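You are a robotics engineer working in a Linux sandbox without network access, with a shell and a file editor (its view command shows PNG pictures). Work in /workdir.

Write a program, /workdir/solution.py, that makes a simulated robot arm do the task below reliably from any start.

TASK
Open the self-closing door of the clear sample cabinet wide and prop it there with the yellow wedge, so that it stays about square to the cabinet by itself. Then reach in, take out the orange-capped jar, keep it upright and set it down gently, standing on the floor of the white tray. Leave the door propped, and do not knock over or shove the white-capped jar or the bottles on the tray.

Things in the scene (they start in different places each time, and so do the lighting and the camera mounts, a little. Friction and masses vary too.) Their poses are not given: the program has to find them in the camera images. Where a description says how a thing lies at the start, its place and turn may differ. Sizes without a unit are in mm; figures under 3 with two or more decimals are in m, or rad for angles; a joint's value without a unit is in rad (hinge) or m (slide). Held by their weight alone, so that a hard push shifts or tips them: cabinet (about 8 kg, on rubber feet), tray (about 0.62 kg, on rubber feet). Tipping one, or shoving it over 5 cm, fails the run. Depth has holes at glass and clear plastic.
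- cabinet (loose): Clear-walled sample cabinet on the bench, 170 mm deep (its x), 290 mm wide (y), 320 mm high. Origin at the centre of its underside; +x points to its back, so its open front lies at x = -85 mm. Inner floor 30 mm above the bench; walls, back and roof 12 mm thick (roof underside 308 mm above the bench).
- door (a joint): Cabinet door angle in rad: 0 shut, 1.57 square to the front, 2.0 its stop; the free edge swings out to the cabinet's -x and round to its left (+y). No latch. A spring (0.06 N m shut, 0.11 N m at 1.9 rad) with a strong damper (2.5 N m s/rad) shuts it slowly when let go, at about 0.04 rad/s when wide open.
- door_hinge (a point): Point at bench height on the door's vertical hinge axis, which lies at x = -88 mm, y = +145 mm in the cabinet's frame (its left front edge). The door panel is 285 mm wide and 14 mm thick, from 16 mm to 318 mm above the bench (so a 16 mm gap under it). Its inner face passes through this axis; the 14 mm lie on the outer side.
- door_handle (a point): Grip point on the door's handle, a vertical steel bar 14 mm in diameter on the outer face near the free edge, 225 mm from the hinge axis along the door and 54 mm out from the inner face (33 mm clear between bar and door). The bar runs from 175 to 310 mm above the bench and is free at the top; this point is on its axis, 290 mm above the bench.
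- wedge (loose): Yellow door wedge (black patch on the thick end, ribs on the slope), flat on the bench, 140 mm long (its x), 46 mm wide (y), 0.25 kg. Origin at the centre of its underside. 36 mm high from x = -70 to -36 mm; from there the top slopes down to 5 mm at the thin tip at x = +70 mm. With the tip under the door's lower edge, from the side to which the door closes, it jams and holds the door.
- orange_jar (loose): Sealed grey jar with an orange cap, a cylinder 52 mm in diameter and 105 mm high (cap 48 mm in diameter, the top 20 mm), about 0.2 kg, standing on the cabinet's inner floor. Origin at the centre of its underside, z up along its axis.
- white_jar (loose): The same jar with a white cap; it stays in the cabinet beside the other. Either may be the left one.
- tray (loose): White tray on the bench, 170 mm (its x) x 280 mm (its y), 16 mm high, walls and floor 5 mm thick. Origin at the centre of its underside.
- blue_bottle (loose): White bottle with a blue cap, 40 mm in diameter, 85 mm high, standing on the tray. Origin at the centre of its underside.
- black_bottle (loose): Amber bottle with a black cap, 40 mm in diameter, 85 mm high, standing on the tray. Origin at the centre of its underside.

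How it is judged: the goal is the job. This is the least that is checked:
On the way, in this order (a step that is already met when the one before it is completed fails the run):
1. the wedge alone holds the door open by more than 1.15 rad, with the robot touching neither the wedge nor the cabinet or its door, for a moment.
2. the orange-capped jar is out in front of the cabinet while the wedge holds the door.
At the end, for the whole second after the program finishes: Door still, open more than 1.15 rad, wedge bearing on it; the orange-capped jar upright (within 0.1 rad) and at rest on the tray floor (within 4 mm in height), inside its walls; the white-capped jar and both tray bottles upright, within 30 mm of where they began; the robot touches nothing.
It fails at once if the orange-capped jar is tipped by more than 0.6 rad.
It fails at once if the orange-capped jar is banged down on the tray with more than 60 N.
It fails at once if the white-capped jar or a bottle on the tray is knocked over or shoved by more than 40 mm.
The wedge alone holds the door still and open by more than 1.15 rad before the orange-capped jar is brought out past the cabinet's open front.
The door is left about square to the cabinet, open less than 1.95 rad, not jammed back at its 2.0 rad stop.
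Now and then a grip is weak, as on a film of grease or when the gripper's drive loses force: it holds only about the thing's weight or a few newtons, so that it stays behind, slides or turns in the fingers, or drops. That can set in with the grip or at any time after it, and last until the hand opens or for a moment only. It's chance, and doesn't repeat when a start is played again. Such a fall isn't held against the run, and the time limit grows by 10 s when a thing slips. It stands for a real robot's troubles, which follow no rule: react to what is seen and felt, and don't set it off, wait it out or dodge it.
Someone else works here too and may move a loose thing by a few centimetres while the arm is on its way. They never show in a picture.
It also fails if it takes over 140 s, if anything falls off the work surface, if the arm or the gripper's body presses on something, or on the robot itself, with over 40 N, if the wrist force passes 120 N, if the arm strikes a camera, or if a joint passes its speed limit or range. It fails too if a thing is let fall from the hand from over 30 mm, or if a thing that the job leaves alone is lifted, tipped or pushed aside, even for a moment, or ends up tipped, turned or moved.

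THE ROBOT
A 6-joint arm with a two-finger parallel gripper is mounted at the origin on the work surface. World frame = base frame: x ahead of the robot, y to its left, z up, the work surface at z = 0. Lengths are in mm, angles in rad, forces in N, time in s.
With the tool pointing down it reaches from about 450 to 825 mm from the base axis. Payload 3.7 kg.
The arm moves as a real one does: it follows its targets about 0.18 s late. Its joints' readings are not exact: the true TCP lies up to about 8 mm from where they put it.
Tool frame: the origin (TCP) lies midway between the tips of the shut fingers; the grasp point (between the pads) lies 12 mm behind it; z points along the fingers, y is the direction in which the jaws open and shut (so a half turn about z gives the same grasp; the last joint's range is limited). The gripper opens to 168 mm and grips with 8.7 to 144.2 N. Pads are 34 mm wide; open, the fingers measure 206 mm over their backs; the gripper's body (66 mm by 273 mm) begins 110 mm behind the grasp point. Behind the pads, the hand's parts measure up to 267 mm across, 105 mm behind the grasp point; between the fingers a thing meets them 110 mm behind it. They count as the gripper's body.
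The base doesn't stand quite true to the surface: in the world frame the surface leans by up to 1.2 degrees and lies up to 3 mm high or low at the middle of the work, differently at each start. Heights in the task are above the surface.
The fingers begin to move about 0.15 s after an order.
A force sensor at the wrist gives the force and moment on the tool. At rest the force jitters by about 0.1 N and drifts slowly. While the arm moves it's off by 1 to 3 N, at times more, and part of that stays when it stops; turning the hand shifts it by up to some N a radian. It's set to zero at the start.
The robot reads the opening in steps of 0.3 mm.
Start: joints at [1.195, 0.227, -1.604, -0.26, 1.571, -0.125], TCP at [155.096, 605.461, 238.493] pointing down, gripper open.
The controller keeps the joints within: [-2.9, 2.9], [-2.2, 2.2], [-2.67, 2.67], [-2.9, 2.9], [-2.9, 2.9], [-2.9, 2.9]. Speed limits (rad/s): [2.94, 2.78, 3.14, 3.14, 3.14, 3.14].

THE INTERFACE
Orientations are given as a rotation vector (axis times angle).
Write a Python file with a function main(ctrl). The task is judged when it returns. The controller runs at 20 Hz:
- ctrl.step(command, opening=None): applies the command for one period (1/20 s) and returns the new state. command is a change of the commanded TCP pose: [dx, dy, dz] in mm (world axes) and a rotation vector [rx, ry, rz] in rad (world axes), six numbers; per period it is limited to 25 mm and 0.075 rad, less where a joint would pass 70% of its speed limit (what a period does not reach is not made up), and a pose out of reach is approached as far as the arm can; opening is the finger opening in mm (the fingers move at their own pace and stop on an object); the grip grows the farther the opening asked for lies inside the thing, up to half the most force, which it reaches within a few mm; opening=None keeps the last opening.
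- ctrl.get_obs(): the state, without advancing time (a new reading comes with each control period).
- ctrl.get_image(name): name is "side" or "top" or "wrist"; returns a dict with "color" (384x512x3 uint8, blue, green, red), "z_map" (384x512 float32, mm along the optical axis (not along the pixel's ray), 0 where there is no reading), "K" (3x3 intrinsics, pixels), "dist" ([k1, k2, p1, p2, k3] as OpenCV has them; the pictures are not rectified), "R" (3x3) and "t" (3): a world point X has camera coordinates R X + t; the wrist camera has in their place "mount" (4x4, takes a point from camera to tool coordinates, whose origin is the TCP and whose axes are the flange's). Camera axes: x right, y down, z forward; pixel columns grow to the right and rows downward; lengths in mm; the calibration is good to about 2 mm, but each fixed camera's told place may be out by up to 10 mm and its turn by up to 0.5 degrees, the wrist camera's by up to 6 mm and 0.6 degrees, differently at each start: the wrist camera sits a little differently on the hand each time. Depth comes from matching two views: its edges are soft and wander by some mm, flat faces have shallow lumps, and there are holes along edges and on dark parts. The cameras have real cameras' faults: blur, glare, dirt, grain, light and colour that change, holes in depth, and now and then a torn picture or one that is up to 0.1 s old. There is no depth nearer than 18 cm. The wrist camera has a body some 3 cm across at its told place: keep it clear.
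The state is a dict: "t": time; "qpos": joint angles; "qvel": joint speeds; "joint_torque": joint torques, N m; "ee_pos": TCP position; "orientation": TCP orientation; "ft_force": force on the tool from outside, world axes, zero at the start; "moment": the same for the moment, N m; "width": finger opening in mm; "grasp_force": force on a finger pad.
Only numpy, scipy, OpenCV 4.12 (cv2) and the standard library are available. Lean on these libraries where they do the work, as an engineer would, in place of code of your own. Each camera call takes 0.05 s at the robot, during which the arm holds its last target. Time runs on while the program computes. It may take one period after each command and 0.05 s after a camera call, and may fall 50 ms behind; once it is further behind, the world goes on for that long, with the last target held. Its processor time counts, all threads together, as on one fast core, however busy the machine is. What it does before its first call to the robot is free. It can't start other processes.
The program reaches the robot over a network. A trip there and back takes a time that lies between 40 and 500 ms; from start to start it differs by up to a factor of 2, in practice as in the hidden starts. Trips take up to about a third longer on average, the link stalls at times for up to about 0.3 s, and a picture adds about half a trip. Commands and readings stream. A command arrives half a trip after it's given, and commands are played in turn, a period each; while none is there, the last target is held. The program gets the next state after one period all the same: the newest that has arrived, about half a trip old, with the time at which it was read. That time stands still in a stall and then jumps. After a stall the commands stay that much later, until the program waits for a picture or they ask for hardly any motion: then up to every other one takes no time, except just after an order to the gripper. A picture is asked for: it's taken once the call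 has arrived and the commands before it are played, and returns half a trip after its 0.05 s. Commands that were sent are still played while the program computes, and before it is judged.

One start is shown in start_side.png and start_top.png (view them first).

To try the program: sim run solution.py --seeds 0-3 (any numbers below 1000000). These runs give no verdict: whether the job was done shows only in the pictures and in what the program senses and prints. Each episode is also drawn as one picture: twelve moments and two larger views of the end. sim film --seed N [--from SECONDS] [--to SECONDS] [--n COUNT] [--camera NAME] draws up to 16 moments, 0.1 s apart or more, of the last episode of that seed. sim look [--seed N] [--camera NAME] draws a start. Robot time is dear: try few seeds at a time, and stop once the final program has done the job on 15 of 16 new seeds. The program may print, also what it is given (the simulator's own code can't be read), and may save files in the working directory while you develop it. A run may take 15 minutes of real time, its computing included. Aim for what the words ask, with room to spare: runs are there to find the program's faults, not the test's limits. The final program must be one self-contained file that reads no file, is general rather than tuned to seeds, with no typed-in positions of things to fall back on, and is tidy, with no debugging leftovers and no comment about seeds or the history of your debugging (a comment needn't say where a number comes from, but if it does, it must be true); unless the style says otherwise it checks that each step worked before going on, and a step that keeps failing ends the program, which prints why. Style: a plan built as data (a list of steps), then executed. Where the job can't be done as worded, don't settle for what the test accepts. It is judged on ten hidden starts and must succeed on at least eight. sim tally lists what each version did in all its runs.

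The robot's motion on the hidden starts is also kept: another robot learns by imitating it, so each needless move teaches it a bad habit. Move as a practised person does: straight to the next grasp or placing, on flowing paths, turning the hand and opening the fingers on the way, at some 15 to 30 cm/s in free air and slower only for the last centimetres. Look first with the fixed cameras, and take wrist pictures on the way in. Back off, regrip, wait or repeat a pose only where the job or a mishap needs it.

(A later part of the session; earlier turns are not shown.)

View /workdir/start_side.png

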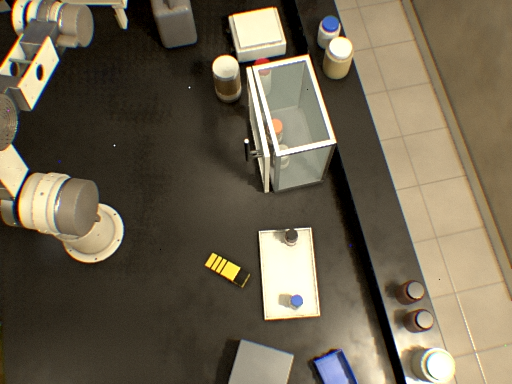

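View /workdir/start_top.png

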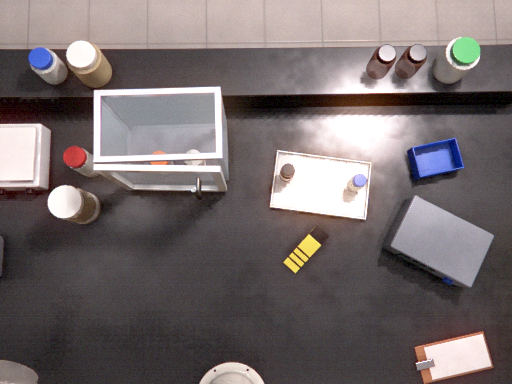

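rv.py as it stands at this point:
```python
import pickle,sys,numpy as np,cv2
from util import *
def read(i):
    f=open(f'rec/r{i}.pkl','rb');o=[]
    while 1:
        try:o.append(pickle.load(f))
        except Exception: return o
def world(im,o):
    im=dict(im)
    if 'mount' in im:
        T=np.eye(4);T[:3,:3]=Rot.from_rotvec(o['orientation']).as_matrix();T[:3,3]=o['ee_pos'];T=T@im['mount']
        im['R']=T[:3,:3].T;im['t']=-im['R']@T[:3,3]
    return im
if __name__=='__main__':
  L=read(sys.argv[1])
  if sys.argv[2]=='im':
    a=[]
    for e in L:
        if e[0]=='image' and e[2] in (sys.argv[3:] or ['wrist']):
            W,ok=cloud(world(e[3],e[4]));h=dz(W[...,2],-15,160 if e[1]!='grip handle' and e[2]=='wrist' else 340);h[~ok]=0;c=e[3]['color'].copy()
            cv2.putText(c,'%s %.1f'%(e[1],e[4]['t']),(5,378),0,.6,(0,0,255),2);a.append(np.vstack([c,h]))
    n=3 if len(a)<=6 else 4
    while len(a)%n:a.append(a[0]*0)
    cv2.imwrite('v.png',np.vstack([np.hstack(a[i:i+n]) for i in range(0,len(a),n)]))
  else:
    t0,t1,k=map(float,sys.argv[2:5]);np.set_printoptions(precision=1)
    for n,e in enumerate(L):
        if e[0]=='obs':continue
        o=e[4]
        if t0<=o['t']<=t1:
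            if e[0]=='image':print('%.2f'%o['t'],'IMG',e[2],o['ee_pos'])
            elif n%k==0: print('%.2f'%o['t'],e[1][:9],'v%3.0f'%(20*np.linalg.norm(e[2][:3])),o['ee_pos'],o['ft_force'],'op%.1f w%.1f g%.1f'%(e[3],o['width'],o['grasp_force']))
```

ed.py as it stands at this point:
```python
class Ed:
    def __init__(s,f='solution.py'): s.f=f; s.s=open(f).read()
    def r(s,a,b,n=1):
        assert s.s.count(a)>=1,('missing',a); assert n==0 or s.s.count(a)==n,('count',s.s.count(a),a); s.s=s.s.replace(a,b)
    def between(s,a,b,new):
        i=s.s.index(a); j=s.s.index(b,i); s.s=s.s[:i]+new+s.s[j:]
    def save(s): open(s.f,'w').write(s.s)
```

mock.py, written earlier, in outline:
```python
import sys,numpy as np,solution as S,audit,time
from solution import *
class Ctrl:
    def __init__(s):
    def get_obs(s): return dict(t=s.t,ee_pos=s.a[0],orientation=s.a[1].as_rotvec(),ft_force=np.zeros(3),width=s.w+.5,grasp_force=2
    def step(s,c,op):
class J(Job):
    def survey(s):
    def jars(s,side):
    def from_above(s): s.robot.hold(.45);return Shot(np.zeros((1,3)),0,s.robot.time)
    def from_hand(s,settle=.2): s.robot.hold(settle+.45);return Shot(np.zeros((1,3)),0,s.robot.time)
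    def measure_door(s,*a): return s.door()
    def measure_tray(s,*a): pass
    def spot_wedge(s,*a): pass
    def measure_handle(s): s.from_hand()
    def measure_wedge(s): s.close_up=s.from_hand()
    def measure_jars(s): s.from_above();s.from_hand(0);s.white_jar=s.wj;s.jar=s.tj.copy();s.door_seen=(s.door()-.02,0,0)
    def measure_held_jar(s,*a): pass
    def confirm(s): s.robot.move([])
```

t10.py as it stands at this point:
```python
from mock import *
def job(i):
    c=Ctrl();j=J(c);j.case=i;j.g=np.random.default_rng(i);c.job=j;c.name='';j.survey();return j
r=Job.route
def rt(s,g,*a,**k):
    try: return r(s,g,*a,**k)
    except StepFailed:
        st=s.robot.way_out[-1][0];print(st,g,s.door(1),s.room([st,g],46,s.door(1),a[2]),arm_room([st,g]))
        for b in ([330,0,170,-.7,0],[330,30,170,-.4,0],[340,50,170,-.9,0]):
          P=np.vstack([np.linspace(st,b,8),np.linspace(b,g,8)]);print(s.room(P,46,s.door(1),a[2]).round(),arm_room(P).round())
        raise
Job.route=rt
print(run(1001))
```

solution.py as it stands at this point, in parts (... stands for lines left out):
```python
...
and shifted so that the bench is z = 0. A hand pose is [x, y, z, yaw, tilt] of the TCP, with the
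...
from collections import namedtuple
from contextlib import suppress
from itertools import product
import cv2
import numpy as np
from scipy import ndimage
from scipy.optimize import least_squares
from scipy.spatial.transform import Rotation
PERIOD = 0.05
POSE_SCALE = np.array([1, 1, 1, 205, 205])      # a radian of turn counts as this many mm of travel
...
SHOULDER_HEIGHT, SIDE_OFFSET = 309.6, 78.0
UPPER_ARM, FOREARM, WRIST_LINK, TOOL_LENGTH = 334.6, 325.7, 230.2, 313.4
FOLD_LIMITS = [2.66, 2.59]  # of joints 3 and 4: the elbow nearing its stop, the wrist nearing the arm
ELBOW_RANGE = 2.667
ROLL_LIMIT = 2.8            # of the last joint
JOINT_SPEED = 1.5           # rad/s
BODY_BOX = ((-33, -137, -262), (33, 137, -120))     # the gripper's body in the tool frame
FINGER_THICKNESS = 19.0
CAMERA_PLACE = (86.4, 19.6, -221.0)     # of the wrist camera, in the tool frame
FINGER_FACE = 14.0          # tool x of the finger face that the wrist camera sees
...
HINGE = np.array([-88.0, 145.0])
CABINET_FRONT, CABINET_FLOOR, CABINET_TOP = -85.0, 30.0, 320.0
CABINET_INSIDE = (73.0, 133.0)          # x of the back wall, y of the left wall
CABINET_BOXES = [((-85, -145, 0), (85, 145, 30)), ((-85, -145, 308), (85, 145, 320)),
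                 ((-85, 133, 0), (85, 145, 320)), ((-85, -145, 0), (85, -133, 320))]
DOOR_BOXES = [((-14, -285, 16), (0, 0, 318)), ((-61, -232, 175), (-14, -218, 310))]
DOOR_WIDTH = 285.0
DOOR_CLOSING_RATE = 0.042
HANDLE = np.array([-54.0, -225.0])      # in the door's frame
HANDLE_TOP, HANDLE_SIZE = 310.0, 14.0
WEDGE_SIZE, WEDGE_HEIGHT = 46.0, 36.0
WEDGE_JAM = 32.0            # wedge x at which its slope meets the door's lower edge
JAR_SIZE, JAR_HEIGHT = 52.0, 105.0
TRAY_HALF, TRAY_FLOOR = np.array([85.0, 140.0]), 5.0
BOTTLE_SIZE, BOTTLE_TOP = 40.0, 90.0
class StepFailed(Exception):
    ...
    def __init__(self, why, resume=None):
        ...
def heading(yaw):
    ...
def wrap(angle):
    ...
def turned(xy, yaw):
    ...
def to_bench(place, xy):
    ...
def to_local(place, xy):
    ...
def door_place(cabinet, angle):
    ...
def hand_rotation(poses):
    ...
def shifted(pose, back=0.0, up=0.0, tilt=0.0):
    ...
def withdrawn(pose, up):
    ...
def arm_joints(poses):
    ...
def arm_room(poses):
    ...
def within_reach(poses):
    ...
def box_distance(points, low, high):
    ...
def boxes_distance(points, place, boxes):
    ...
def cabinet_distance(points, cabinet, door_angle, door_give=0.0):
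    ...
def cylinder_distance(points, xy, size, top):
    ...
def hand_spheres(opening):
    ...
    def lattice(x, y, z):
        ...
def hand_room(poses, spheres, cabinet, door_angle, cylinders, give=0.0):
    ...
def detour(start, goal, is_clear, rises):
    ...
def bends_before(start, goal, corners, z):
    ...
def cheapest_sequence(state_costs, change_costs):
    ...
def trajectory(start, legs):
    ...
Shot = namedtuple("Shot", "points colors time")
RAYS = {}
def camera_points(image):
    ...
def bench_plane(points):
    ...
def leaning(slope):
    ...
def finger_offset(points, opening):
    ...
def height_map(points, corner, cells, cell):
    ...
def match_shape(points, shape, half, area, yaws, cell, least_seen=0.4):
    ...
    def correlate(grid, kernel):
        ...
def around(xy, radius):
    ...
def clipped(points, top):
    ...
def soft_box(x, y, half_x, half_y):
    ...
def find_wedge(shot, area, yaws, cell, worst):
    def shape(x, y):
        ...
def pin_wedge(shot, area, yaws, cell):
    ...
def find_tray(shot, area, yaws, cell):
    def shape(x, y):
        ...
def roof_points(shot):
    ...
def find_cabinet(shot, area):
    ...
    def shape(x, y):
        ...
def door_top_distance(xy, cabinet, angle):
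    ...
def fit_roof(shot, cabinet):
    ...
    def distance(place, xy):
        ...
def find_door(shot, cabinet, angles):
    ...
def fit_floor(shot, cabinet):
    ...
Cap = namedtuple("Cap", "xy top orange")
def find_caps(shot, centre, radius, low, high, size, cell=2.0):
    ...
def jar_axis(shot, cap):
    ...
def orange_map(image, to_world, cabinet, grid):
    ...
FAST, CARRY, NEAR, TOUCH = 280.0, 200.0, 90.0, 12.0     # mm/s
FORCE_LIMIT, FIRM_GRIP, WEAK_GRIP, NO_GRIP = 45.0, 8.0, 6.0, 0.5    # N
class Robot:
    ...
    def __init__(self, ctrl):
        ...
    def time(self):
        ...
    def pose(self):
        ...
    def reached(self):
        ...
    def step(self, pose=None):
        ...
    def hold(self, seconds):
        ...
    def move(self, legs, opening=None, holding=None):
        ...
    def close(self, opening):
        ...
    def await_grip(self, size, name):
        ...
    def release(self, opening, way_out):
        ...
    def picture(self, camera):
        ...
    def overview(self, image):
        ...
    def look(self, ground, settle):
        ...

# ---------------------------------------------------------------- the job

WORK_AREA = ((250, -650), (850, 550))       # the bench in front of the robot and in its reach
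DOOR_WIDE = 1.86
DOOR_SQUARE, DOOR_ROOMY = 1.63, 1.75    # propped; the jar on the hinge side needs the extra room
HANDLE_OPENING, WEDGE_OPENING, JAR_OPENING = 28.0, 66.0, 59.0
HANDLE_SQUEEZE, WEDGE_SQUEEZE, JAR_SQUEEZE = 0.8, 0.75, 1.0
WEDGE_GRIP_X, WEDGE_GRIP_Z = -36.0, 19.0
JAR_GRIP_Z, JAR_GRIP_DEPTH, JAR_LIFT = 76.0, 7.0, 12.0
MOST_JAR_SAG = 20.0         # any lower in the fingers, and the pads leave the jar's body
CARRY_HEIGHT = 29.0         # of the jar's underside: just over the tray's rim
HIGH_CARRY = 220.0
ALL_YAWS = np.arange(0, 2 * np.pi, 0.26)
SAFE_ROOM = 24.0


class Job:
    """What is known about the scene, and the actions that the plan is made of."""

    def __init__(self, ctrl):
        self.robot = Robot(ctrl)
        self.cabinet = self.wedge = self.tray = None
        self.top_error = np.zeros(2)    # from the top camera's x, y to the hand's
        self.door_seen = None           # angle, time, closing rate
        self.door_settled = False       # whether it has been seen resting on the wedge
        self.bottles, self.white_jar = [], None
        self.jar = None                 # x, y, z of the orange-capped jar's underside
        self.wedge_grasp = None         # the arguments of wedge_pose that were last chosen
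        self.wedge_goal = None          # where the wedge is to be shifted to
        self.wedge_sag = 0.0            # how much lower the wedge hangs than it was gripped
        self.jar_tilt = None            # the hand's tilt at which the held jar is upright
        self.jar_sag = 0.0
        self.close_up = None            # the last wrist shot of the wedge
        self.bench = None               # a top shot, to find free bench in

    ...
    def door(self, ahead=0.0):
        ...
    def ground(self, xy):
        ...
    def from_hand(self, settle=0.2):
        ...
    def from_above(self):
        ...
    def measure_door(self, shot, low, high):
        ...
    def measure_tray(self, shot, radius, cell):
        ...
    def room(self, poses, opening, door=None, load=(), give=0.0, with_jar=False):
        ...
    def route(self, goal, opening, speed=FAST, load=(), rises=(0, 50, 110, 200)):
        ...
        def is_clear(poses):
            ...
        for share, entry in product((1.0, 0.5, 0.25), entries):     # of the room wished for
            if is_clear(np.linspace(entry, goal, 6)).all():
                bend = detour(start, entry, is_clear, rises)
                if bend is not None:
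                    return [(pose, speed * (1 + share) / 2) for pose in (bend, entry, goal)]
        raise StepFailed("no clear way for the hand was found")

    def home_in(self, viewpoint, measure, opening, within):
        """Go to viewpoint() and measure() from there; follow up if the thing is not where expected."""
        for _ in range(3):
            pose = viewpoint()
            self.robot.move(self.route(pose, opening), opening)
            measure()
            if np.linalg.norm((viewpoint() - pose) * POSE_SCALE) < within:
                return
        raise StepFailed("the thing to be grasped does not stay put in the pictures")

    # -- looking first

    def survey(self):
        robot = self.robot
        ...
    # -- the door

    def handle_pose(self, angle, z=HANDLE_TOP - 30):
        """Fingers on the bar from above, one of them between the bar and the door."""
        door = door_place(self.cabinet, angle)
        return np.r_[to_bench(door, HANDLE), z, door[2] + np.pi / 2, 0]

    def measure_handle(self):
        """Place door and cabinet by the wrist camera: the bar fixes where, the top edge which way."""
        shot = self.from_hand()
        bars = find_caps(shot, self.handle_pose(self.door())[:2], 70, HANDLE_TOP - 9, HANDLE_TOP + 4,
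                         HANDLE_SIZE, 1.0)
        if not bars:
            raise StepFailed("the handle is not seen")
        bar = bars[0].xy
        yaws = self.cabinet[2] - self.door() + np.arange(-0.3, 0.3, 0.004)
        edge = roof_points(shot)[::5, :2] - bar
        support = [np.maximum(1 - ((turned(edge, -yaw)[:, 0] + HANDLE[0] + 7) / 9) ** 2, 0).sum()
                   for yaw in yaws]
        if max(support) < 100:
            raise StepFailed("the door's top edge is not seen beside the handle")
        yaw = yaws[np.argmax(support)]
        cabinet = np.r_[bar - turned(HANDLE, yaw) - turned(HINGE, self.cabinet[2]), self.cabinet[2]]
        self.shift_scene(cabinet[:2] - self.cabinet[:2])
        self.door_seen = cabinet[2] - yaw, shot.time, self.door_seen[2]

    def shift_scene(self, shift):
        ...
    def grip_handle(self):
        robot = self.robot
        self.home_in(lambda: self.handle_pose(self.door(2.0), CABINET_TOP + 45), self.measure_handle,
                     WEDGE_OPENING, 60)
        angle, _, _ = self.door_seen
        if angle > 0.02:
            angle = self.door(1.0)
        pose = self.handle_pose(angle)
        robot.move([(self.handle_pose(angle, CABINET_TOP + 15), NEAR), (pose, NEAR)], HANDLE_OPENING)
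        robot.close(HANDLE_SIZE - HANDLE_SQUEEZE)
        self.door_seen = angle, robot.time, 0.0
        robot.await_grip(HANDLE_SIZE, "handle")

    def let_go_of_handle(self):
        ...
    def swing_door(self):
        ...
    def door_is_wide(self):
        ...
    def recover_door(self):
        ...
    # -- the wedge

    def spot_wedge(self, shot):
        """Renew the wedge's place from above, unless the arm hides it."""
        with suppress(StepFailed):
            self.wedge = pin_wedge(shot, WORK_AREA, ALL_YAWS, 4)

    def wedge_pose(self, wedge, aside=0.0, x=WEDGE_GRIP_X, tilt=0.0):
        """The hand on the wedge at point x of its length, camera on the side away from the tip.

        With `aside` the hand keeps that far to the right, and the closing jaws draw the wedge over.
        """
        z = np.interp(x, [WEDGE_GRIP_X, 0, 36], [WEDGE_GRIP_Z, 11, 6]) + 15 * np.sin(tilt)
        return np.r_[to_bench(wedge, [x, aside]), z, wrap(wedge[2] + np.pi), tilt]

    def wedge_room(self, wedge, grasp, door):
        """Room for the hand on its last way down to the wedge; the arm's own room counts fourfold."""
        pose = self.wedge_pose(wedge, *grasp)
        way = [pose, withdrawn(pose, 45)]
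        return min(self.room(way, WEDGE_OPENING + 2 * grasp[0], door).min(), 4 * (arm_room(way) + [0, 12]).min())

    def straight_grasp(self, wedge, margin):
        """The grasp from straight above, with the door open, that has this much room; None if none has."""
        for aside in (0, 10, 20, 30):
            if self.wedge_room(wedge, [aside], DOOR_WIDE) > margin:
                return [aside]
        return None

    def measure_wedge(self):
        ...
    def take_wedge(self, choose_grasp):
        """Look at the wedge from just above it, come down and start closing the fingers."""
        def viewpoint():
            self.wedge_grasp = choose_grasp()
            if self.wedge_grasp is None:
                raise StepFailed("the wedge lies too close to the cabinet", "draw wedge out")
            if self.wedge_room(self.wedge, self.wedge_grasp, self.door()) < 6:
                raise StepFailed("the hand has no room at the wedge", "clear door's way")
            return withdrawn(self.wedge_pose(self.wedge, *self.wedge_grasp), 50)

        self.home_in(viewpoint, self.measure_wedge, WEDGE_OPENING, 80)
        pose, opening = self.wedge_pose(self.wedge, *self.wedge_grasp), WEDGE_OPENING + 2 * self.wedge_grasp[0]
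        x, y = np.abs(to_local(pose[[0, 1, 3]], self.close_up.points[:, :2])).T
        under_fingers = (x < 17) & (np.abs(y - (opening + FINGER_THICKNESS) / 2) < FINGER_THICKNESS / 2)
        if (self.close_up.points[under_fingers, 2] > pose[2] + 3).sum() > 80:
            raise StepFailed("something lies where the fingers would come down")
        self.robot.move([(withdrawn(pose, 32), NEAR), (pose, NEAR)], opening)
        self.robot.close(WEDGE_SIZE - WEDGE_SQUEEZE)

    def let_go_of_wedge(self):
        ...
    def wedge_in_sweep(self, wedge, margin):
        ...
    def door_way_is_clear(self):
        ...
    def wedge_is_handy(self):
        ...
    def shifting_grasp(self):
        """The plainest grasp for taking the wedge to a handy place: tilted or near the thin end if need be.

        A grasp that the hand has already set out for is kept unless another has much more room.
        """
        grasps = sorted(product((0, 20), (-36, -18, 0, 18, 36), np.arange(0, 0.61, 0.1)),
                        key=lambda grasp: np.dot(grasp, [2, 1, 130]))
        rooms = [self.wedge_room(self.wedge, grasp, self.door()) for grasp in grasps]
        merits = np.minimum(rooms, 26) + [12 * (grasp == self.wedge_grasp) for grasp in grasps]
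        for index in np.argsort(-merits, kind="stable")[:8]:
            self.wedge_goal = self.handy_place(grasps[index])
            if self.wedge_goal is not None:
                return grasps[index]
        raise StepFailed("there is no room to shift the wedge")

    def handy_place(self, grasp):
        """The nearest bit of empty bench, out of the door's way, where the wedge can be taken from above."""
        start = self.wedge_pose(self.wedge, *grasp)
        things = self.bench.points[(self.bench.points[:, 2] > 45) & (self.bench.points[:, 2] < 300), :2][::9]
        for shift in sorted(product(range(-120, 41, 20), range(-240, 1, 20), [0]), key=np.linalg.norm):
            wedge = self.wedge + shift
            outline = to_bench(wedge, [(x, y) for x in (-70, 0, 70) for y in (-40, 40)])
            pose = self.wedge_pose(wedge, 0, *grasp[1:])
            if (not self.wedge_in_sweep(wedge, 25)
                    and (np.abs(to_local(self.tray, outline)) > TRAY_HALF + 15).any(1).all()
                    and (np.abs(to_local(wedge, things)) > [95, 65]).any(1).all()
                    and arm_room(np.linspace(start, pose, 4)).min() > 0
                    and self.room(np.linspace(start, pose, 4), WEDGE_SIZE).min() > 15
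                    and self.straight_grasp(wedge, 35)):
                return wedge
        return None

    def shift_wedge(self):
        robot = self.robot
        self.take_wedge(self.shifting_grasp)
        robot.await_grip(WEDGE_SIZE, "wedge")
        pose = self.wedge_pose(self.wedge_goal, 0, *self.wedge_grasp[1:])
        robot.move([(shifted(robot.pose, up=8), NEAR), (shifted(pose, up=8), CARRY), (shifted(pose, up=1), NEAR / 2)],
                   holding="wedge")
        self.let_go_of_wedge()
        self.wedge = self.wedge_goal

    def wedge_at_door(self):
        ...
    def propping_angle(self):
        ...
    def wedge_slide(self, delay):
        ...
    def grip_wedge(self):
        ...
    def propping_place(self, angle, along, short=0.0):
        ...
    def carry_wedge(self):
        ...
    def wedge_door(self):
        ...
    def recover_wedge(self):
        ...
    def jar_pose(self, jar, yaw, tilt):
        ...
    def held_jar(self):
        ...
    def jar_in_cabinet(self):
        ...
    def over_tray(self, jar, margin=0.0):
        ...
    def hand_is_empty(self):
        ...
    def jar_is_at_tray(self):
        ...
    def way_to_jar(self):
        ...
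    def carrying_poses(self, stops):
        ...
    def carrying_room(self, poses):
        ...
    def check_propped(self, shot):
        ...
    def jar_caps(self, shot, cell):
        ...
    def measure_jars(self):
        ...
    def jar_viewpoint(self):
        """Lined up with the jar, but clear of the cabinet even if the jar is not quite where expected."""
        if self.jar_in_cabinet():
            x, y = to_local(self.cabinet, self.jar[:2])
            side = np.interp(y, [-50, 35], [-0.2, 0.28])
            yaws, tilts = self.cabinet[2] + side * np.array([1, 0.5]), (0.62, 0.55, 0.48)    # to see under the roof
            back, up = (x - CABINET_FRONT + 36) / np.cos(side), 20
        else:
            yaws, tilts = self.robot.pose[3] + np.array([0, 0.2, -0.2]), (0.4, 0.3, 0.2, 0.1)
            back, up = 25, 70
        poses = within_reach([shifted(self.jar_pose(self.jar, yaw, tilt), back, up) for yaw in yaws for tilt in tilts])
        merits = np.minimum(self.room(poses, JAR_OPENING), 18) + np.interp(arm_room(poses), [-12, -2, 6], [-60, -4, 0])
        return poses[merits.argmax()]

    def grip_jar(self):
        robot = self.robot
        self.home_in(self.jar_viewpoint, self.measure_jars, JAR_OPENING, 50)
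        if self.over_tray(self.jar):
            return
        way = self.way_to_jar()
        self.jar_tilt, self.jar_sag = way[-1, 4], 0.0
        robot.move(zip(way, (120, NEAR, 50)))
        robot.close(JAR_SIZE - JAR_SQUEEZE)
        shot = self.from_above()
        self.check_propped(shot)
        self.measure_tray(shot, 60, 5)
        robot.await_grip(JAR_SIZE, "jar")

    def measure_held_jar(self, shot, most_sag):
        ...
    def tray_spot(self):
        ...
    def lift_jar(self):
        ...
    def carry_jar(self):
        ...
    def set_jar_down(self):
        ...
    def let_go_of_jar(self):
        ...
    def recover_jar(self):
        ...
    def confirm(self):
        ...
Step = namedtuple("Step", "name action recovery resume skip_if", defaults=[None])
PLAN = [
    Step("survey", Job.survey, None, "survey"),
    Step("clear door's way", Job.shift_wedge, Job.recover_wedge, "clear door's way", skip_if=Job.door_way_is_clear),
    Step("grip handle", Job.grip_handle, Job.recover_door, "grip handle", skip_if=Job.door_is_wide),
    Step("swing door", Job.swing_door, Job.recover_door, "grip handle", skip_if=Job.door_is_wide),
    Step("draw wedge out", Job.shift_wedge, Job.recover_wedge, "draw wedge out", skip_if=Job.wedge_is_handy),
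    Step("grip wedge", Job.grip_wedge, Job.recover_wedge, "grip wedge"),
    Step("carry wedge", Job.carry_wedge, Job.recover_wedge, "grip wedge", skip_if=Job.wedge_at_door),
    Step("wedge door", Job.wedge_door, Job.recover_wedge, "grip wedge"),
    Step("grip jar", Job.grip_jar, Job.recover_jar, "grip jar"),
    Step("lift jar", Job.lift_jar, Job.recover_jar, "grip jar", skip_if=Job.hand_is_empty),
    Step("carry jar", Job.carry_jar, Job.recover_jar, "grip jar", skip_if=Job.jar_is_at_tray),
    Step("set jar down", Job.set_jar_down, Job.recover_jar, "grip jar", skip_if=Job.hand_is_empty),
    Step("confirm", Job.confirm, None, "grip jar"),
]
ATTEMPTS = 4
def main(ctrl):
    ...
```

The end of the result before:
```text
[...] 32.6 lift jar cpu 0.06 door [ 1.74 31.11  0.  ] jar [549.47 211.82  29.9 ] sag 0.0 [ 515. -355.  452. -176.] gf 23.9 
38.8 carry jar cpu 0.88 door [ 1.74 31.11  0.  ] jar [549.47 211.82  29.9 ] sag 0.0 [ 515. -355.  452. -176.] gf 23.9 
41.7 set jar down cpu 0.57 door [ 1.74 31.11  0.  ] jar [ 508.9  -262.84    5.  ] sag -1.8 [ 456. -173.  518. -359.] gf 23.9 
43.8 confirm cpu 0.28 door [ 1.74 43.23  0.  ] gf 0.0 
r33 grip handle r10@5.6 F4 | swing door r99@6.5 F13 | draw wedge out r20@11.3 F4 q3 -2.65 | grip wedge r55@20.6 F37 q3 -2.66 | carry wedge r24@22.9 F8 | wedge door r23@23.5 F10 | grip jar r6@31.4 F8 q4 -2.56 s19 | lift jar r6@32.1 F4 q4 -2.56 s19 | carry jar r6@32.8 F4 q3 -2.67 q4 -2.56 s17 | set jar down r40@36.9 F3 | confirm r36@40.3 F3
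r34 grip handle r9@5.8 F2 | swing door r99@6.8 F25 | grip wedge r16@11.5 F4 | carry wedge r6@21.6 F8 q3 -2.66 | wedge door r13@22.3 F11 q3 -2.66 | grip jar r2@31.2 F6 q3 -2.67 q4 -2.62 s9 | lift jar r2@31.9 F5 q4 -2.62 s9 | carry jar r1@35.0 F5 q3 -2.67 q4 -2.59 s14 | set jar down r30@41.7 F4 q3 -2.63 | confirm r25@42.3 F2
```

```bash
cd /workdir && python3 rv.py 33 14 21.2 2; python3 rv.py 33 im
```

View /workdir/v.png

```text
14.16 draw wedg v  3 [502.1  -8.3  58.6] [-0.4 -0.9  0.1] op66.0 w66.0 g0.0
14.24 draw wedg v 34 [502.   -8.4  58.4] [-0.2 -0.9  0.1] op66.0 w66.0 g0.0
14.36 draw wedg v 75 [501.9  -8.4  58.3] [-0.5 -0.9  0.2] op66.0 w66.0 g0.0
14.46 draw wedg v 89 [501.9  -8.4  58.2] [-0.6 -1.1  0.3] op66.0 w66.0 g0.0
14.56 draw wedg v 83 [501.9  -8.5  58.2] [-0.4 -0.9  0.3] op66.0 w66.0 g0.0
14.64 draw wedg v 83 [502.1  -8.9  58. ] [-0.2 -0.7  0.8] op66.0 w66.0 g0.0
14.76 draw wedg v 90 [502.5 -11.4  55.9] [-0.2 -0.   1.1] op66.0 w66.0 g0.0
14.86 draw wedg v 81 [504.1 -16.6  52.1] [-0.2  0.2  1. ] op66.0 w66.0 g0.0
14.96 draw wedg v 46 [505.8 -23.1  46.6] [ 0.  -0.4  0.1] op66.0 w66.0 g0.0
15.06 draw wedg v  9 [507.5 -28.2  40.3] [-0.  -1.5  0.6] op66.0 w66.0 g0.0
15.16 draw wedg v  0 [508.7 -30.9  32.8] [ 0.3 -1.1  0.6] op45.2 w66.0 g0.0
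15.26 draw wedg v  0 [509.4 -31.7  24.1] [-0.1 -0.6  0.1] op45.2 w66.0 g0.0
15.36 draw wedg v  0 [509.4 -31.9  15.7] [ 0.3 -0.8 -0.4] op45.2 w66.0 g0.0
15.47 draw wedg v  0 [509.3 -31.9  10. ] [-0.4 -0.8 -0.6] op45.2 w66.0 g0.0
15.55 draw wedg v  0 [510.  -32.    9.2] [ 0.  -0.6 -0. ] op45.2 w66.0 g0.0
15.66 draw wedg v  0 [511.2 -32.3  10.1] [-0.  -0.3  0.4] op45.2 w59.6 g0.0
15.76 draw wedg v  0 [511.5 -32.4  10.3] [ 0.3 -0.2  0.4] op45.2 w47.9 g0.0
15.85 draw wedg v  0 [511.6 -32.3  10.4] [ 0.1 -0.5 -0.6] op45.2 w45.7 g19.4
15.96 draw wedg v 14 [511.6 -32.3  10.4] [-0.8  0.   2.5] op45.2 w45.7 g22.7
16.05 draw wedg v 56 [511.6 -32.4  10.3] [-0.1 -0.6  2.1] op45.2 w45.7 g22.7
16.15 draw wedg v137 [511.5 -32.3  10.1] [ 0.1 -1.1  2.1] op45.2 w45.7 g22.3
16.26 draw wedg v194 [511.4 -32.2   9.9] [ 0.1 -1.3  1.7] op45.2 w45.7 g18.1
16.35 draw wedg v200 [511.4 -32.1   9.9] [ 0.3 -1.4  1.9] op45.2 w45.7 g18.1
16.45 draw wedg v200 [510.7 -32.   10.2] [ 0.9 -0.4 -1.7] op45.2 w45.7 g18.1
16.56 draw wedg v200 [507.2 -33.9  13.1] [ 2.   1.3 -1. ] op45.2 w45.7 g18.0
16.66 draw wedg v182 [498.4 -41.1  16.1] [ 0.5  0.4 -2.7] op45.2 w45.7 g18.0
16.75 draw wedg v106 [486.7 -51.3  17.8] [ 0.3 -0.6 -3.3] op45.2 w45.7 g18.2
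16.87 draw wedg v 37 [469.3 -65.7  18.2] [ 0.6 -1.  -2.9] op45.2 w45.7 g18.2
16.95 draw wedg v 14 [456.6 -75.2  18.2] [ 0.7  1.7 -2.1] op45.2 w45.7 g18.1
17.05 draw wedg v  1 [441.1 -87.9  18.3] [ 0.5  1.3 -2.8] op45.2 w45.7 g18.1
17.16 draw wedg v  0 [ 426.3 -100.3   18.3] [-1.   0.1 -1.9] op66.0 w45.7 g18.1
17.26 draw wedg v  0 [ 417.5 -108.4   17.4] [-1.2 -0.8 -2.7] op66.0 w45.7 g18.1
17.36 grip wedg v  7 [ 414.4 -111.3   15.5] [-7.1  6.2 29.1] op66.0 w45.7 g18.7
17.44 grip wedg v 75 [ 415.2 -112.1   15.1] [-4.9  5.6 33.4] op66.0 w45.7 g19.7
17.56 grip wedg v167 [ 415.  -112.2   14.4] [ 2.1 -2.2  1.2] op66.0 w46.4 g0.0
17.66 grip wedg v173 [ 412.3 -111.5   12.2] [-0.5 -0.8  0.8] op66.0 w57.7 g0.0
17.76 grip wedg v192 [ 411.7 -111.5   11.8] [ 0.3 -0.9  0.2] op66.0 w65.1 g0.0
17.85 grip wedg v232 [ 410.3 -111.1   11.5] [ 0.  -0.8 -1. ] op66.0 w65.7 g0.0
17.96 grip wedg v122 [ 407.5 -110.1   15.8] [-0.  -0.4 -2.4] op66.0 w66.0 g0.0
18.06 grip wedg v 19 [ 406.6 -109.8   28.3] [-1.3  1.2 -1. ] op66.0 w66.0 g0.0
18.16 grip wedg v  0 [ 412.6 -112.7   46.1] [-2.1  0.3  1.2] op66.0 w66.0 g0.0
18.27 grip wedg v  0 [ 429.7 -119.    62.1] [-1.1 -0.   1.7] op66.0 w66.0 g0.0
18.83 IMG wrist [ 462.5 -128.7   69.2]
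19.11 grip wedg v 15 [ 462.9 -128.6   69.1] [-0.1 -0.5 -0. ] op66.0 w66.0 g0.0
19.21 grip wedg v 56 [ 463.  -128.6   69. ] [ 0.1 -0.5  0.1] op66.0 w66.0 g0.0
19.31 grip wedg v 87 [ 463.  -128.6   69. ] [-0.  -0.8  0.1] op66.0 w66.0 g0.0
19.41 grip wedg v 90 [ 463.1 -128.7   69. ] [-0.1 -0.6  0.2] op66.0 w66.0 g0.0
19.50 grip wedg v 90 [ 463.  -128.6   68.8] [-0.3 -0.5  0.1] op66.0 w66.0 g0.0
19.60 grip wedg v 88 [ 464.  -128.9   68.3] [-0.1 -1.2  1.6] op66.0 w66.0 g0.0
19.71 grip wedg v 65 [ 464.1 -128.3   63.5] [ 0.1 -1.4  0.4] op66.0 w66.0 g0.0
19.81 grip wedg v 24 [ 462.9 -126.9   55. ] [-0.2 -0.1 -0.2] op66.0 w66.0 g0.0
19.90 grip wedg v  2 [ 462.1 -126.1   46.5] [ 0.2 -0.4 -0.2] op66.0 w66.0 g0.0
20.48 IMG top [ 461.9 -125.7   18.3]
20.58 grip wedg v  0 [ 462.  -125.9   18.4] [ 0.1 -1.8  0.5] op45.2 w46.7 g0.2
20.68 carry wed v  3 [ 462.  -125.8   18.4] [ 0.2 -1.6  0.2] op45.2 w45.7 g25.9
20.78 carry wed v 34 [ 462.1 -125.9   18.4] [-1.2 -0.7  4.4] op45.2 w45.7 g26.1
20.88 carry wed v 75 [ 462.1 -125.9   18.4] [-1.9 -0.2  7.5] op45.2 w45.7 g26.1
20.98 carry wed v 82 [ 462.1 -125.9   18.4] [-1.8 -0.2  7.7] op45.2 w45.7 g26.1
21.08 carry wed v115 [ 462.2 -125.9   18.4] [-1.8 -0.3  7.6] op45.2 w45.7 g26.1
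21.17 carry wed v184 [ 461.9 -125.8   18.4] [ 1.5 -1.8  3.4] op45.2 w45.7 g26.1
```

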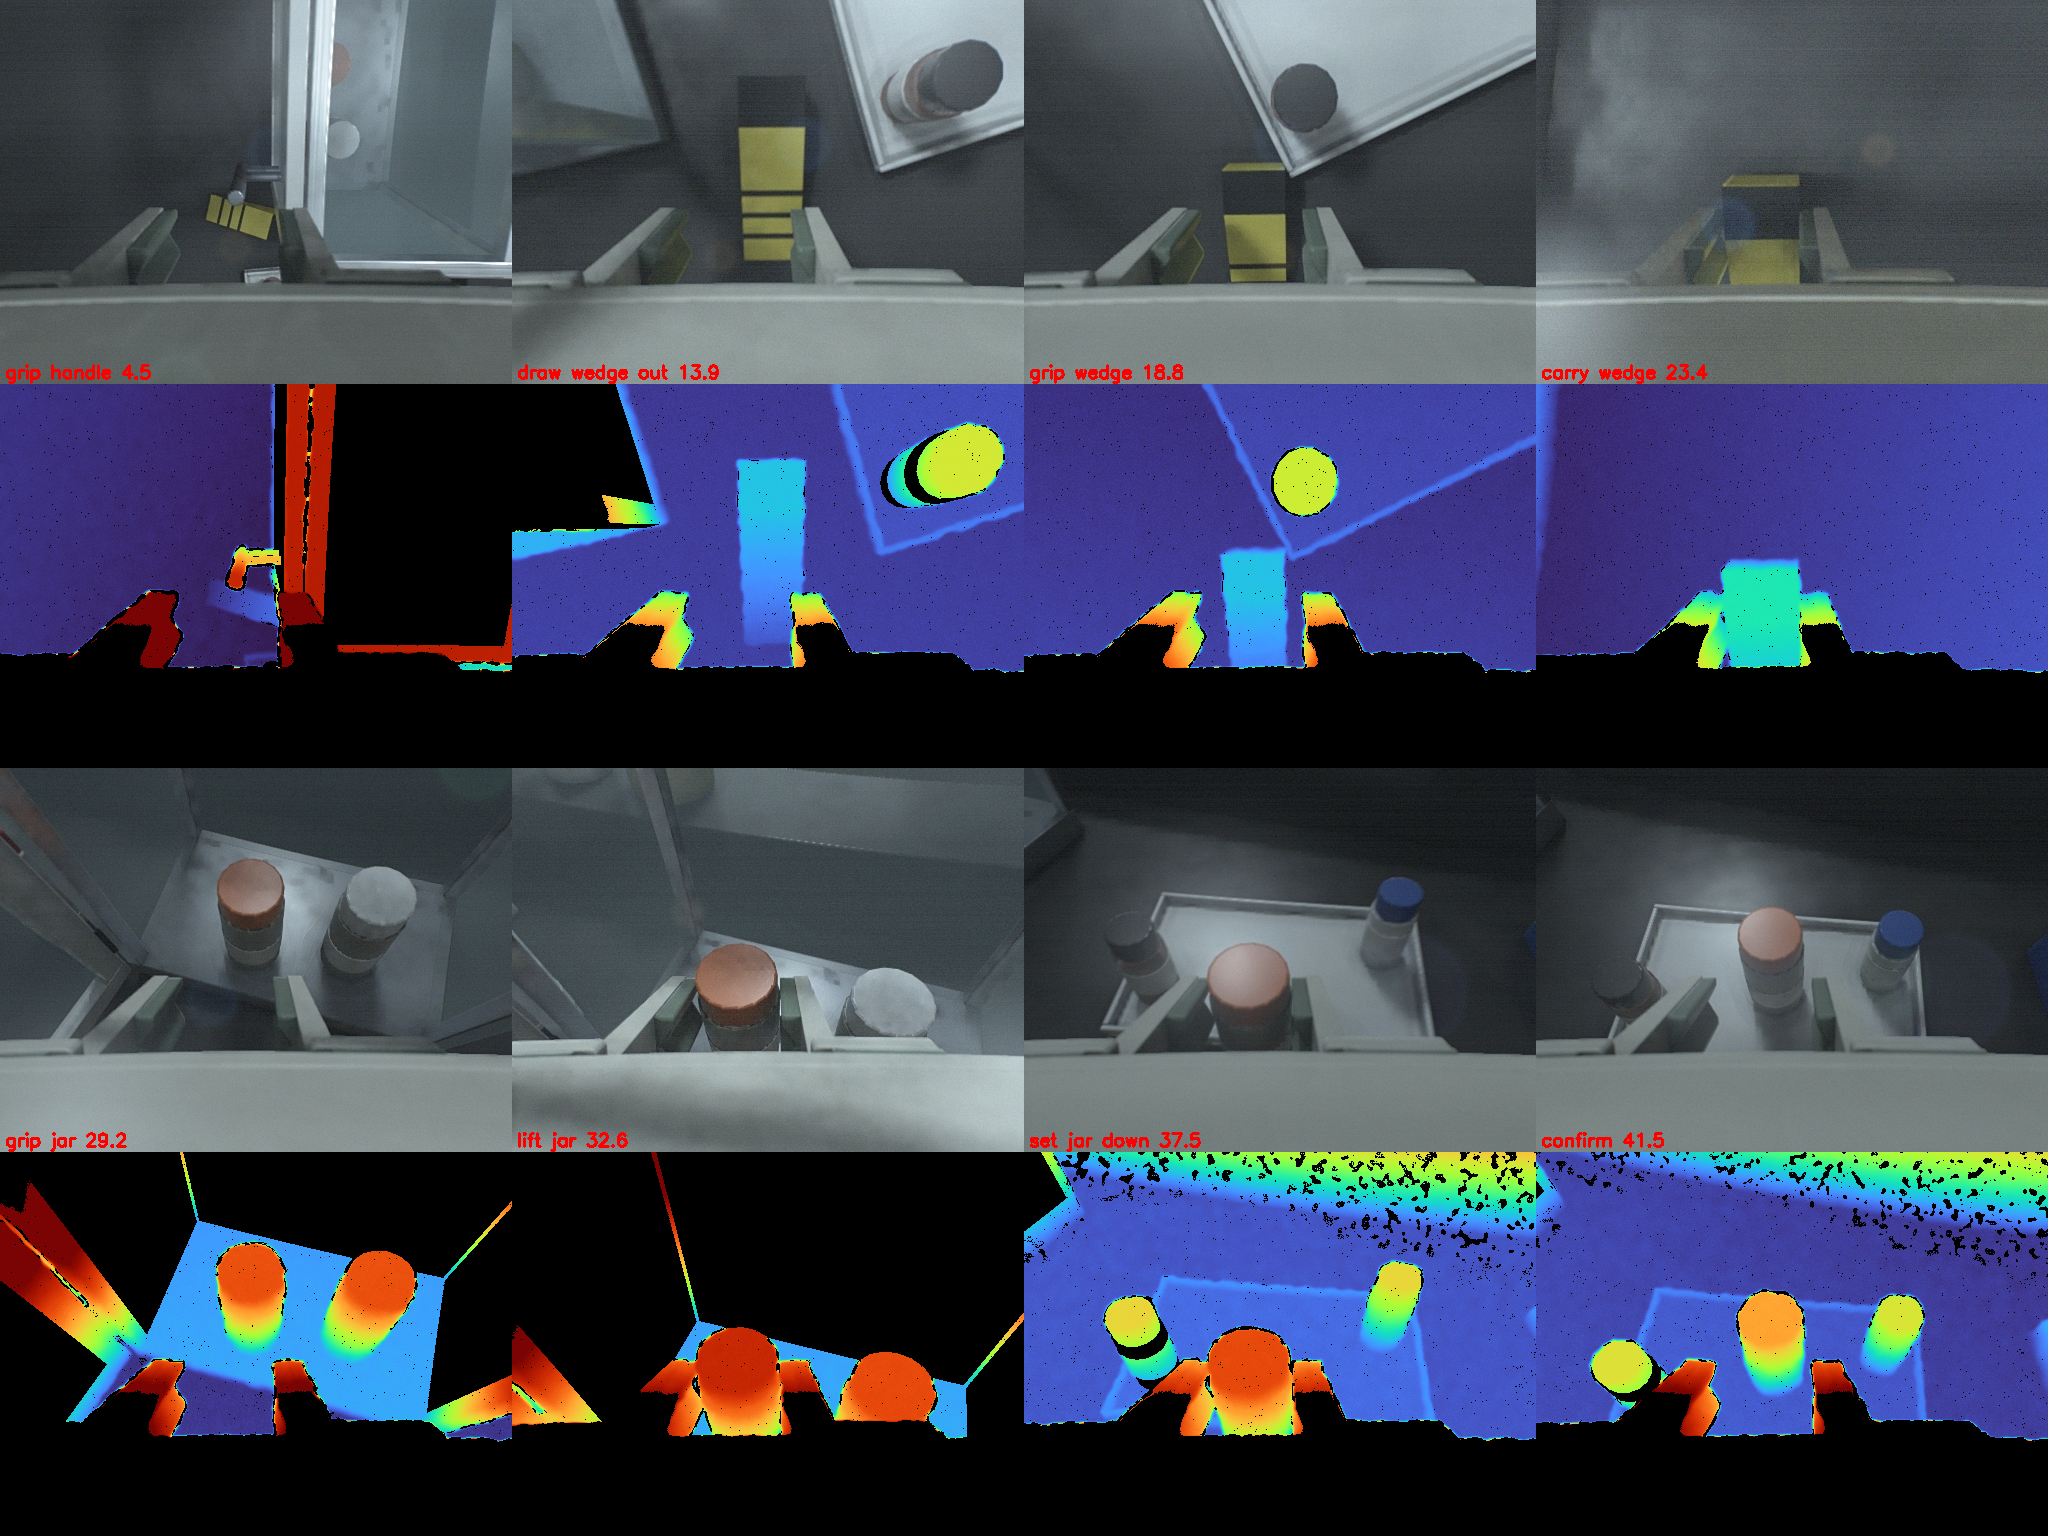

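```bash
cd /workdir && python3 - <<'E'
from ed import Ed
e=Ed('solution.py')
e.between("    def handy_place(self, grasp):","    def shift_wedge(self):",'''    def handy_place(self, grasp):
        """The nearest bit of empty bench, out of the door's way, where the wedge can be taken from above."""
        start = self.wedge_pose(self.wedge, *grasp)
        things = self.bench.points[(self.bench.points[:, 2] > 45) & (self.bench.points[:, 2] < 300), :2][::9]
        outline = list(product(np.linspace(-70, 70, 8), (-40, -14, 14, 40)))
        for shift in sorted(product(range(-120, 41, 20), range(-240, 1, 20), [0]), key=np.linalg.norm):
            wedge = self.wedge + shift
            swept = np.vstack([to_bench(place, outline) for place in np.linspace(self.wedge, wedge, 5)[2:]])
            way = np.linspace(start, self.wedge_pose(wedge, 0, *grasp[1:]), 4)
            if (not self.wedge_in_sweep(wedge, 25)
                    and (np.abs(to_local(self.tray, swept)) > TRAY_HALF + 12).any(1).all()
                    and (np.abs(to_local(wedge, things)) > [95, 65]).any(1).all()
                    and arm_room(way).min() > 0
                    and self.room(way, WEDGE_SIZE).min() > 15
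                    and self.straight_grasp(wedge, 28)):
                return wedge
        return None

''')
e.r('''        robot.move([(shifted(robot.pose, up=8), NEAR), (shifted(pose, up=8), CARRY), (shifted(pose, up=1), NEAR / 2)],
                   holding="wedge")''','''        robot.move([(shifted(robot.pose, up=9), NEAR), (shifted(pose, up=9), CARRY), (shifted(pose, up=5), NEAR / 2)],
                   holding="wedge")''')
e.r('''    def home_in(self, viewpoint, measure, opening, within):
        """Go to viewpoint() and measure() from there; follow up if the thing is not where expected."""
        for _ in range(3):
            pose = viewpoint()
            self.robot.move(self.route(pose, opening), opening)
            measure()
            if np.linalg.norm((viewpoint() - pose) * POSE_SCALE) < within:
                return
''','''    def home_in(self, viewpoint, measure, within):
        """Go to the pose and opening of viewpoint() and measure() there; follow up if the thing has moved."""
        pose, opening = viewpoint()
        for _ in range(3):
            self.robot.move(self.route(pose, opening), opening)
            measure()
            before, (pose, opening) = pose, viewpoint()
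            if np.linalg.norm((pose - before) * POSE_SCALE) < within:
                return
''')
e.r('''        self.home_in(lambda: self.handle_pose(self.door(2.0), CABINET_TOP + 45), self.measure_handle,
                     WEDGE_OPENING, 60)''','''        self.home_in(self.handle_viewpoint, self.measure_handle, 60)''')
e.r('''    def measure_handle(self):''','''    def handle_viewpoint(self):
        return self.handle_pose(self.door(2.0), CABINET_TOP + 45), VIEW_OPENING

    def measure_handle(self):''')
e.r("HANDLE_SQUEEZE, WEDGE","VIEW_OPENING = 66.0         # the wrist camera sees between the fingers\nHANDLE_SQUEEZE, WEDGE")
e.r('''            return withdrawn(self.wedge_pose(self.wedge, *self.wedge_grasp), 50)

        self.home_in(viewpoint, self.measure_wedge, WEDGE_OPENING, 80)
        pose, opening = self.wedge_pose(self.wedge, *self.wedge_grasp), WEDGE_OPENING + 2 * self.wedge_grasp[0]
''','''            return withdrawn(self.wedge_pose(self.wedge, *self.wedge_grasp), 50), wedge_opening(self.wedge_grasp)

        self.home_in(viewpoint, self.measure_wedge, 80)
        pose, opening = self.wedge_pose(self.wedge, *self.wedge_grasp), wedge_opening(self.wedge_grasp)
''')
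e.r("self.room(way, WEDGE_OPENING + 2 * grasp[0], door)","self.room(way, wedge_opening(grasp), door)")
e.r('''SAFE_ROOM = 24.0
''','''SAFE_ROOM = 24.0

# How the hand takes the wedge: at point x of its length, tilted, and keeping `aside` to the right
# of it, so that the closing jaws draw the wedge over.
Grasp = namedtuple("Grasp", "aside x tilt", defaults=[0.0, WEDGE_GRIP_X, 0.0])


def wedge_opening(grasp):
    return WEDGE_OPENING + 2 * grasp.aside


def wedge_pose(wedge, grasp=Grasp()):
    """The hand on a wedge at this place, with the camera on the side away from the tip."""
    z = np.interp(grasp.x, [WEDGE_GRIP_X, 0, 36], [WEDGE_GRIP_Z, 11, 6]) + 15 * np.sin(grasp.tilt)
    return np.r_[to_bench(wedge, [grasp.x, grasp.aside]), z, wrap(wedge[2] + np.pi), grasp.tilt]
''')
e.between("    def wedge_pose(self, wedge, aside","    def wedge_room(","")
e.r("self.wedge_pose(wedge, 0, *grasp[1:])","wedge_pose(wedge, grasp._replace(aside=0))")
e.r("self.wedge_pose(self.wedge_goal, 0, *self.wedge_grasp[1:])","wedge_pose(self.wedge_goal, self.wedge_grasp._replace(aside=0))")
e.s=e.s.replace("self.wedge_pose(","wedge_pose(").replace(", *grasp)",", grasp)").replace(", *self.wedge_grasp)",", self.wedge_grasp)")
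e.r('''        for aside in (0, 10, 20, 30):
            if self.wedge_room(wedge, [aside], DOOR_WIDE) > margin:
                return [aside]
''','''        for grasp in map(Grasp, (0, 10, 20, 30)):
            if self.wedge_room(wedge, grasp, DOOR_WIDE) > margin:
                return grasp
''')
e.r('''        grasps = sorted(product((0, 20), (-36, -18, 0, 18, 36), np.arange(0, 0.61, 0.1)),
                        key=lambda grasp: np.dot(grasp, [2, 1, 130]))
''','''        grasps = [Grasp(*values) for values in product((0, 20), (-36, -18, 0, 18, 36), np.arange(0, 0.61, 0.1))]
        grasps.sort(key=lambda grasp: 2 * grasp.aside + grasp.x + 130 * grasp.tilt)
''')
e.r("# the arguments of wedge_pose that were last chosen","# the Grasp last chosen")
e.r("        return poses[merits.argmax()]\n","        return poses[merits.argmax()], JAR_OPENING\n")
e.r("self.measure_jars, JAR_OPENING, 50)","self.measure_jars, 50)")
e.save()
E
OMP_NUM_THREADS=1 python3 mock.py 1000 1081 0 60| grep -v " cab"| cut -c1-200
```

```text
1000  t37 grip jar r1@26.7 F0 q3 -2.67 q4 -2.62 s8 | lift jar r1@27.8 F0 q4 -2.62 s8 | carry jar r1@27.9 F0 q3 -2.67 q4 -2.59 s14
1001  t40 clr grip jar r1@28.2 F0 q3 -2.63 q4 -2.53 s26 | lift jar r1@30.7 F0 q4 -2.53 s26 | carry jar r1@30.7 F0 q3 -2.66 q4 -2.56 s23
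1007  t37 clr 
1014  t35 clr 
1016  t36 clr 
1018 FAIL draw wedge out: there is no room to shift the wedge; END t8 
1019  t35 clr 
1022  t35 clr 
1027  t38 clr 
1029  t35 clr 
1031  t38 clr 
1032  t33 confirm r4@32.3 F0 q4 -2.56 s17
1034  t32 grip jar r-1@22.0 F0 | lift jar r0@24.6 F0 | carry jar r0@24.6 F0 q3 -2.67 q4 -2.59 s11
1035  t36 clr 
1036  t32 confirm r5@31.2 F0
1038  t32 confirm r6@31.3 F0
1046  t34 clr 
1053  t36 clr 
1058  t36 clr 
1072  t37 clr 
1077  t32 grip jar r1@23.1 F0
0  t35 clr 
6  t35 clr 
29  t35 clr 
34  t35 clr 
44  t37 clr 
45  t35 clr
```

```bash
cd /workdir && python3 - <<'E'
from ed import Ed
e=Ed('solution.py')
e.r('''            swept = np.vstack([to_bench(place, outline) for place in np.linspace(self.wedge, wedge, 5)[2:]])
''','''            from_tray = [(np.abs(to_local(self.tray, to_bench(place, outline))) - TRAY_HALF).max(1).min()
                         for place in np.linspace(self.wedge, wedge, 5)]
''')
e.r("(np.abs(to_local(self.tray, swept)) > TRAY_HALF + 12).any(1).all()","from_tray[-1] > 10 and min(from_tray) > min(from_tray[0] - 4, 6)")
e.save()
E
OMP_NUM_THREADS=1 python3 mock.py 1018 1019; cat > t10.py <<'E'
from mock import *
def job(i):
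    c=Ctrl();j=J(c);j.case=i;j.g=np.random.default_rng(i);c.job=j;c.name='';j.survey();return j
# wedge nudged as a co-worker might
bad=0;n=0;g=np.random.default_rng(0)
for i in (1001,1007,1014,1016,1018,1019,1022,1027,1029,1031,1035,1046,1053,1058,1072):
  out=[]
  for k in range(5):
    j=job(i);a=g.uniform(0,6.28);j.wedge=j.wedge+np.r_[22*heading(a),0]*(k>0)
    if j.door_way_is_clear():
        j.door_seen=(1.8,0,0)
        if j.wedge_is_handy(): out.append('ok');continue
    try: gr=j.shifting_grasp();out.append('%d/%d/%.1f r%d'%(*gr,j.wedge_room(j.wedge,gr,j.door())))
    except StepFailed: out.append('FAIL')
  print(i,out)
E
python3 t10.py
```

```text
1018  t37 clr wedge door r4@20.7 F0 q3 -2.62
      cab [661.1   99.     0.14] wedge [ 555.   -115.      2.92] jars [-27.15  33.64 -20.21 -51.3 ]
1001 ['0/18/0.0 r29', '0/-36/0.4 r26', 'FAIL', 'FAIL', '0/0/0.2 r27']
1007 ['0/-18/0.1 r31', 'ok', '0/-18/0.0 r27', 'ok', '0/-18/0.2 r26']
1014 ['0/0/0.1 r30', '0/18/0.1 r26', '0/18/0.1 r29', '0/18/0.1 r26', '0/0/0.1 r26']
1016 ['0/-18/0.1 r33', '0/-18/0.2 r30', '0/-36/0.1 r35', '0/-36/0.2 r26', '0/-36/0.1 r34']
1018 ['0/18/0.2 r32', '0/36/0.2 r31', 'FAIL', '0/18/0.1 r30', '0/0/0.2 r29']
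1019 ['0/0/0.1 r31', '0/18/0.1 r26', '0/18/0.1 r27', 'ok', 'ok']
1022 ['0/36/0.0 r27', '0/18/0.0 r27', 'FAIL', '0/36/0.0 r29', '0/0/0.1 r28']
1027 ['20/-18/0.4 r10', 'FAIL', '20/18/0.3 r23', '20/0/0.4 r23', 'FAIL']
1029 ['0/18/0.1 r35', '0/0/0.1 r31', '0/0/0.1 r31', '0/0/0.1 r33', '0/0/0.1 r37']
1031 ['0/-36/0.1 r27', '0/-36/0.3 r28', '0/-36/0.0 r29', '0/-36/0.3 r28', '0/-36/0.2 r36']
1035 ['0/-36/0.2 r34', '0/-36/0.2 r27', '0/-36/0.3 r33', '0/-36/0.3 r32', '0/-36/0.2 r32']
1046 ['0/-18/0.2 r28', 'ok', 'ok', '20/-18/0.6 r22', '0/-36/0.4 r26']
1053 ['0/-36/0.4 r38', '0/-36/0.4 r35', '0/-36/0.5 r34', '0/-36/0.3 r36', '0/-36/0.4 r34']
1058 ['0/-36/0.2 r40', '0/-36/0.2 r27', '0/-36/0.3 r47', '0/-36/0.1 r26', '0/-36/0.3 r42']
1072 ['0/-36/0.3 r28', '0/-36/0.4 r37', '0/-36/0.3 r42', '0/-36/0.4 r33', '0/-36/0.2 r31']
```

```bash
cd /workdir && cat >> t10.py <<'E'
print()
g=np.random.default_rng(0)
for i in (1001,1007,1014,1016,1018,1019,1022,1027):
  for k in range(5):
    j=job(i);a=g.uniform(0,6.28);j.wedge=j.wedge+np.r_[22*heading(a),0]*(k>0)
    if j.door_way_is_clear(): j.door_seen=(1.8,0,0)
    try: j.shifting_grasp()
    except StepFailed:
      G=[Grasp(*v) for v in product((0,20),(-36,-18,0,18,36),np.arange(0,.61,.1))];R=np.array([j.wedge_room(j.wedge,x,j.door()) for x in G])
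      print(i,to_local(j.cabinet,j.wedge[:2]),j.wedge,[('%d/%d/%.1f'%G[n],int(R[n]),j.handy_place(G[n]) is not None) for n in np.argsort(-R)[:14]])
E
python3 t10.py | tail -6
```

```text
1001 [ -96.21 -262.38] [488.28 -98.4    3.15] [('0/36/0.1', 37, False), ('20/36/0.1', 37, False), ('20/36/0.2', 36, False), ('20/18/0.3', 33, False), ('0/18/0.2', 32, False), ('20/18/0.2', 32, False), ('20/-18/0.5', 30, False), ('20/0/0.4', 28, False), ('20/-36/0.6', 27, False), ('0/0/0.3', 26, False), ('0/36/0.2', 26, False), ('20/0/0.3', 26, False), ('0/36/0.0', 25, True), ('20/36/0.0', 25, True)]
1001 [ -95.31 -265.63] [ 488.88 -101.72    3.15] [('20/36/0.2', 39, False), ('0/36/0.1', 37, False), ('20/36/0.1', 37, False), ('20/18/0.3', 36, False), ('20/-18/0.5', 32, False), ('0/18/0.2', 32, False), ('20/18/0.2', 31, False), ('20/0/0.4', 30, False), ('0/36/0.2', 29, False), ('0/18/0.3', 27, False), ('20/-36/0.6', 26, False), ('0/0/0.3', 26, False), ('20/0/0.3', 26, False), ('0/-18/0.5', 25, False)]
1018 [-148.08 -214.74] [ 544.44 -134.3     2.92] [('0/36/0.4', 65, False), ('20/36/0.4', 65, False), ('0/36/0.3', 64, False), ('20/36/0.3', 64, False), ('20/36/0.2', 57, False), ('0/36/0.2', 57, False), ('0/36/0.5', 54, False), ('20/36/0.5', 54, False), ('0/18/0.5', 51, False), ('20/18/0.5', 51, False), ('20/18/0.4', 51, False), ('0/18/0.4', 51, False), ('0/18/0.3', 50, False), ('20/18/0.3', 50, False)]
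1022 [-102.   -180.19] [551.55  28.51   3.02] [('0/36/0.5', 35, False), ('20/36/0.5', 35, False), ('0/36/0.4', 35, False), ('20/36/0.4', 35, False), ('0/36/0.3', 34, False), ('20/36/0.3', 34, False), ('0/36/0.2', 34, False), ('20/36/0.2', 34, False), ('0/36/0.1', 30, False), ('20/36/0.1', 30, False), ('0/18/0.5', 17, False), ('20/18/0.5', 17, False), ('0/18/0.4', 17, False), ('20/18/0.4', 17, False)]
1027 [-243.17  -49.96] [435.09 -74.01   3.41] [('0/36/0.0', 8, False), ('20/0/0.2', 8, False), ('20/18/0.1', 6, False), ('0/-36/0.3', 5, False), ('0/18/0.1', 4, False), ('20/36/0.0', 2, False), ('0/-18/0.0', 1, False), ('0/-18/0.2', 1, False), ('20/-18/0.3', 0, True), ('20/-36/0.3', 0, False), ('0/-36/0.1', 0, False), ('20/-36/0.4', -1, True), ('0/0/0.1', -2, False), ('0/0/0.0', -3, False)]
1027 [-233.84  -35.49] [443.23 -58.84   3.41] [('0/18/0.1', 11, False), ('0/0/0.0', 11, False), ('0/-18/0.1', 9, False), ('0/36/0.0', 9, False), ('20/-18/0.3', 8, False), ('0/-36/0.3', 8, False), ('0/18/0.0', 7, False), ('0/-36/0.2', 7, False), ('0/-18/0.2', 6, False), ('0/0/0.1', 6, False), ('20/-36/0.4', 5, False), ('20/0/0.2', 3, False), ('20/36/0.1', 1, True), ('0/0/0.2', 0, False)]
```

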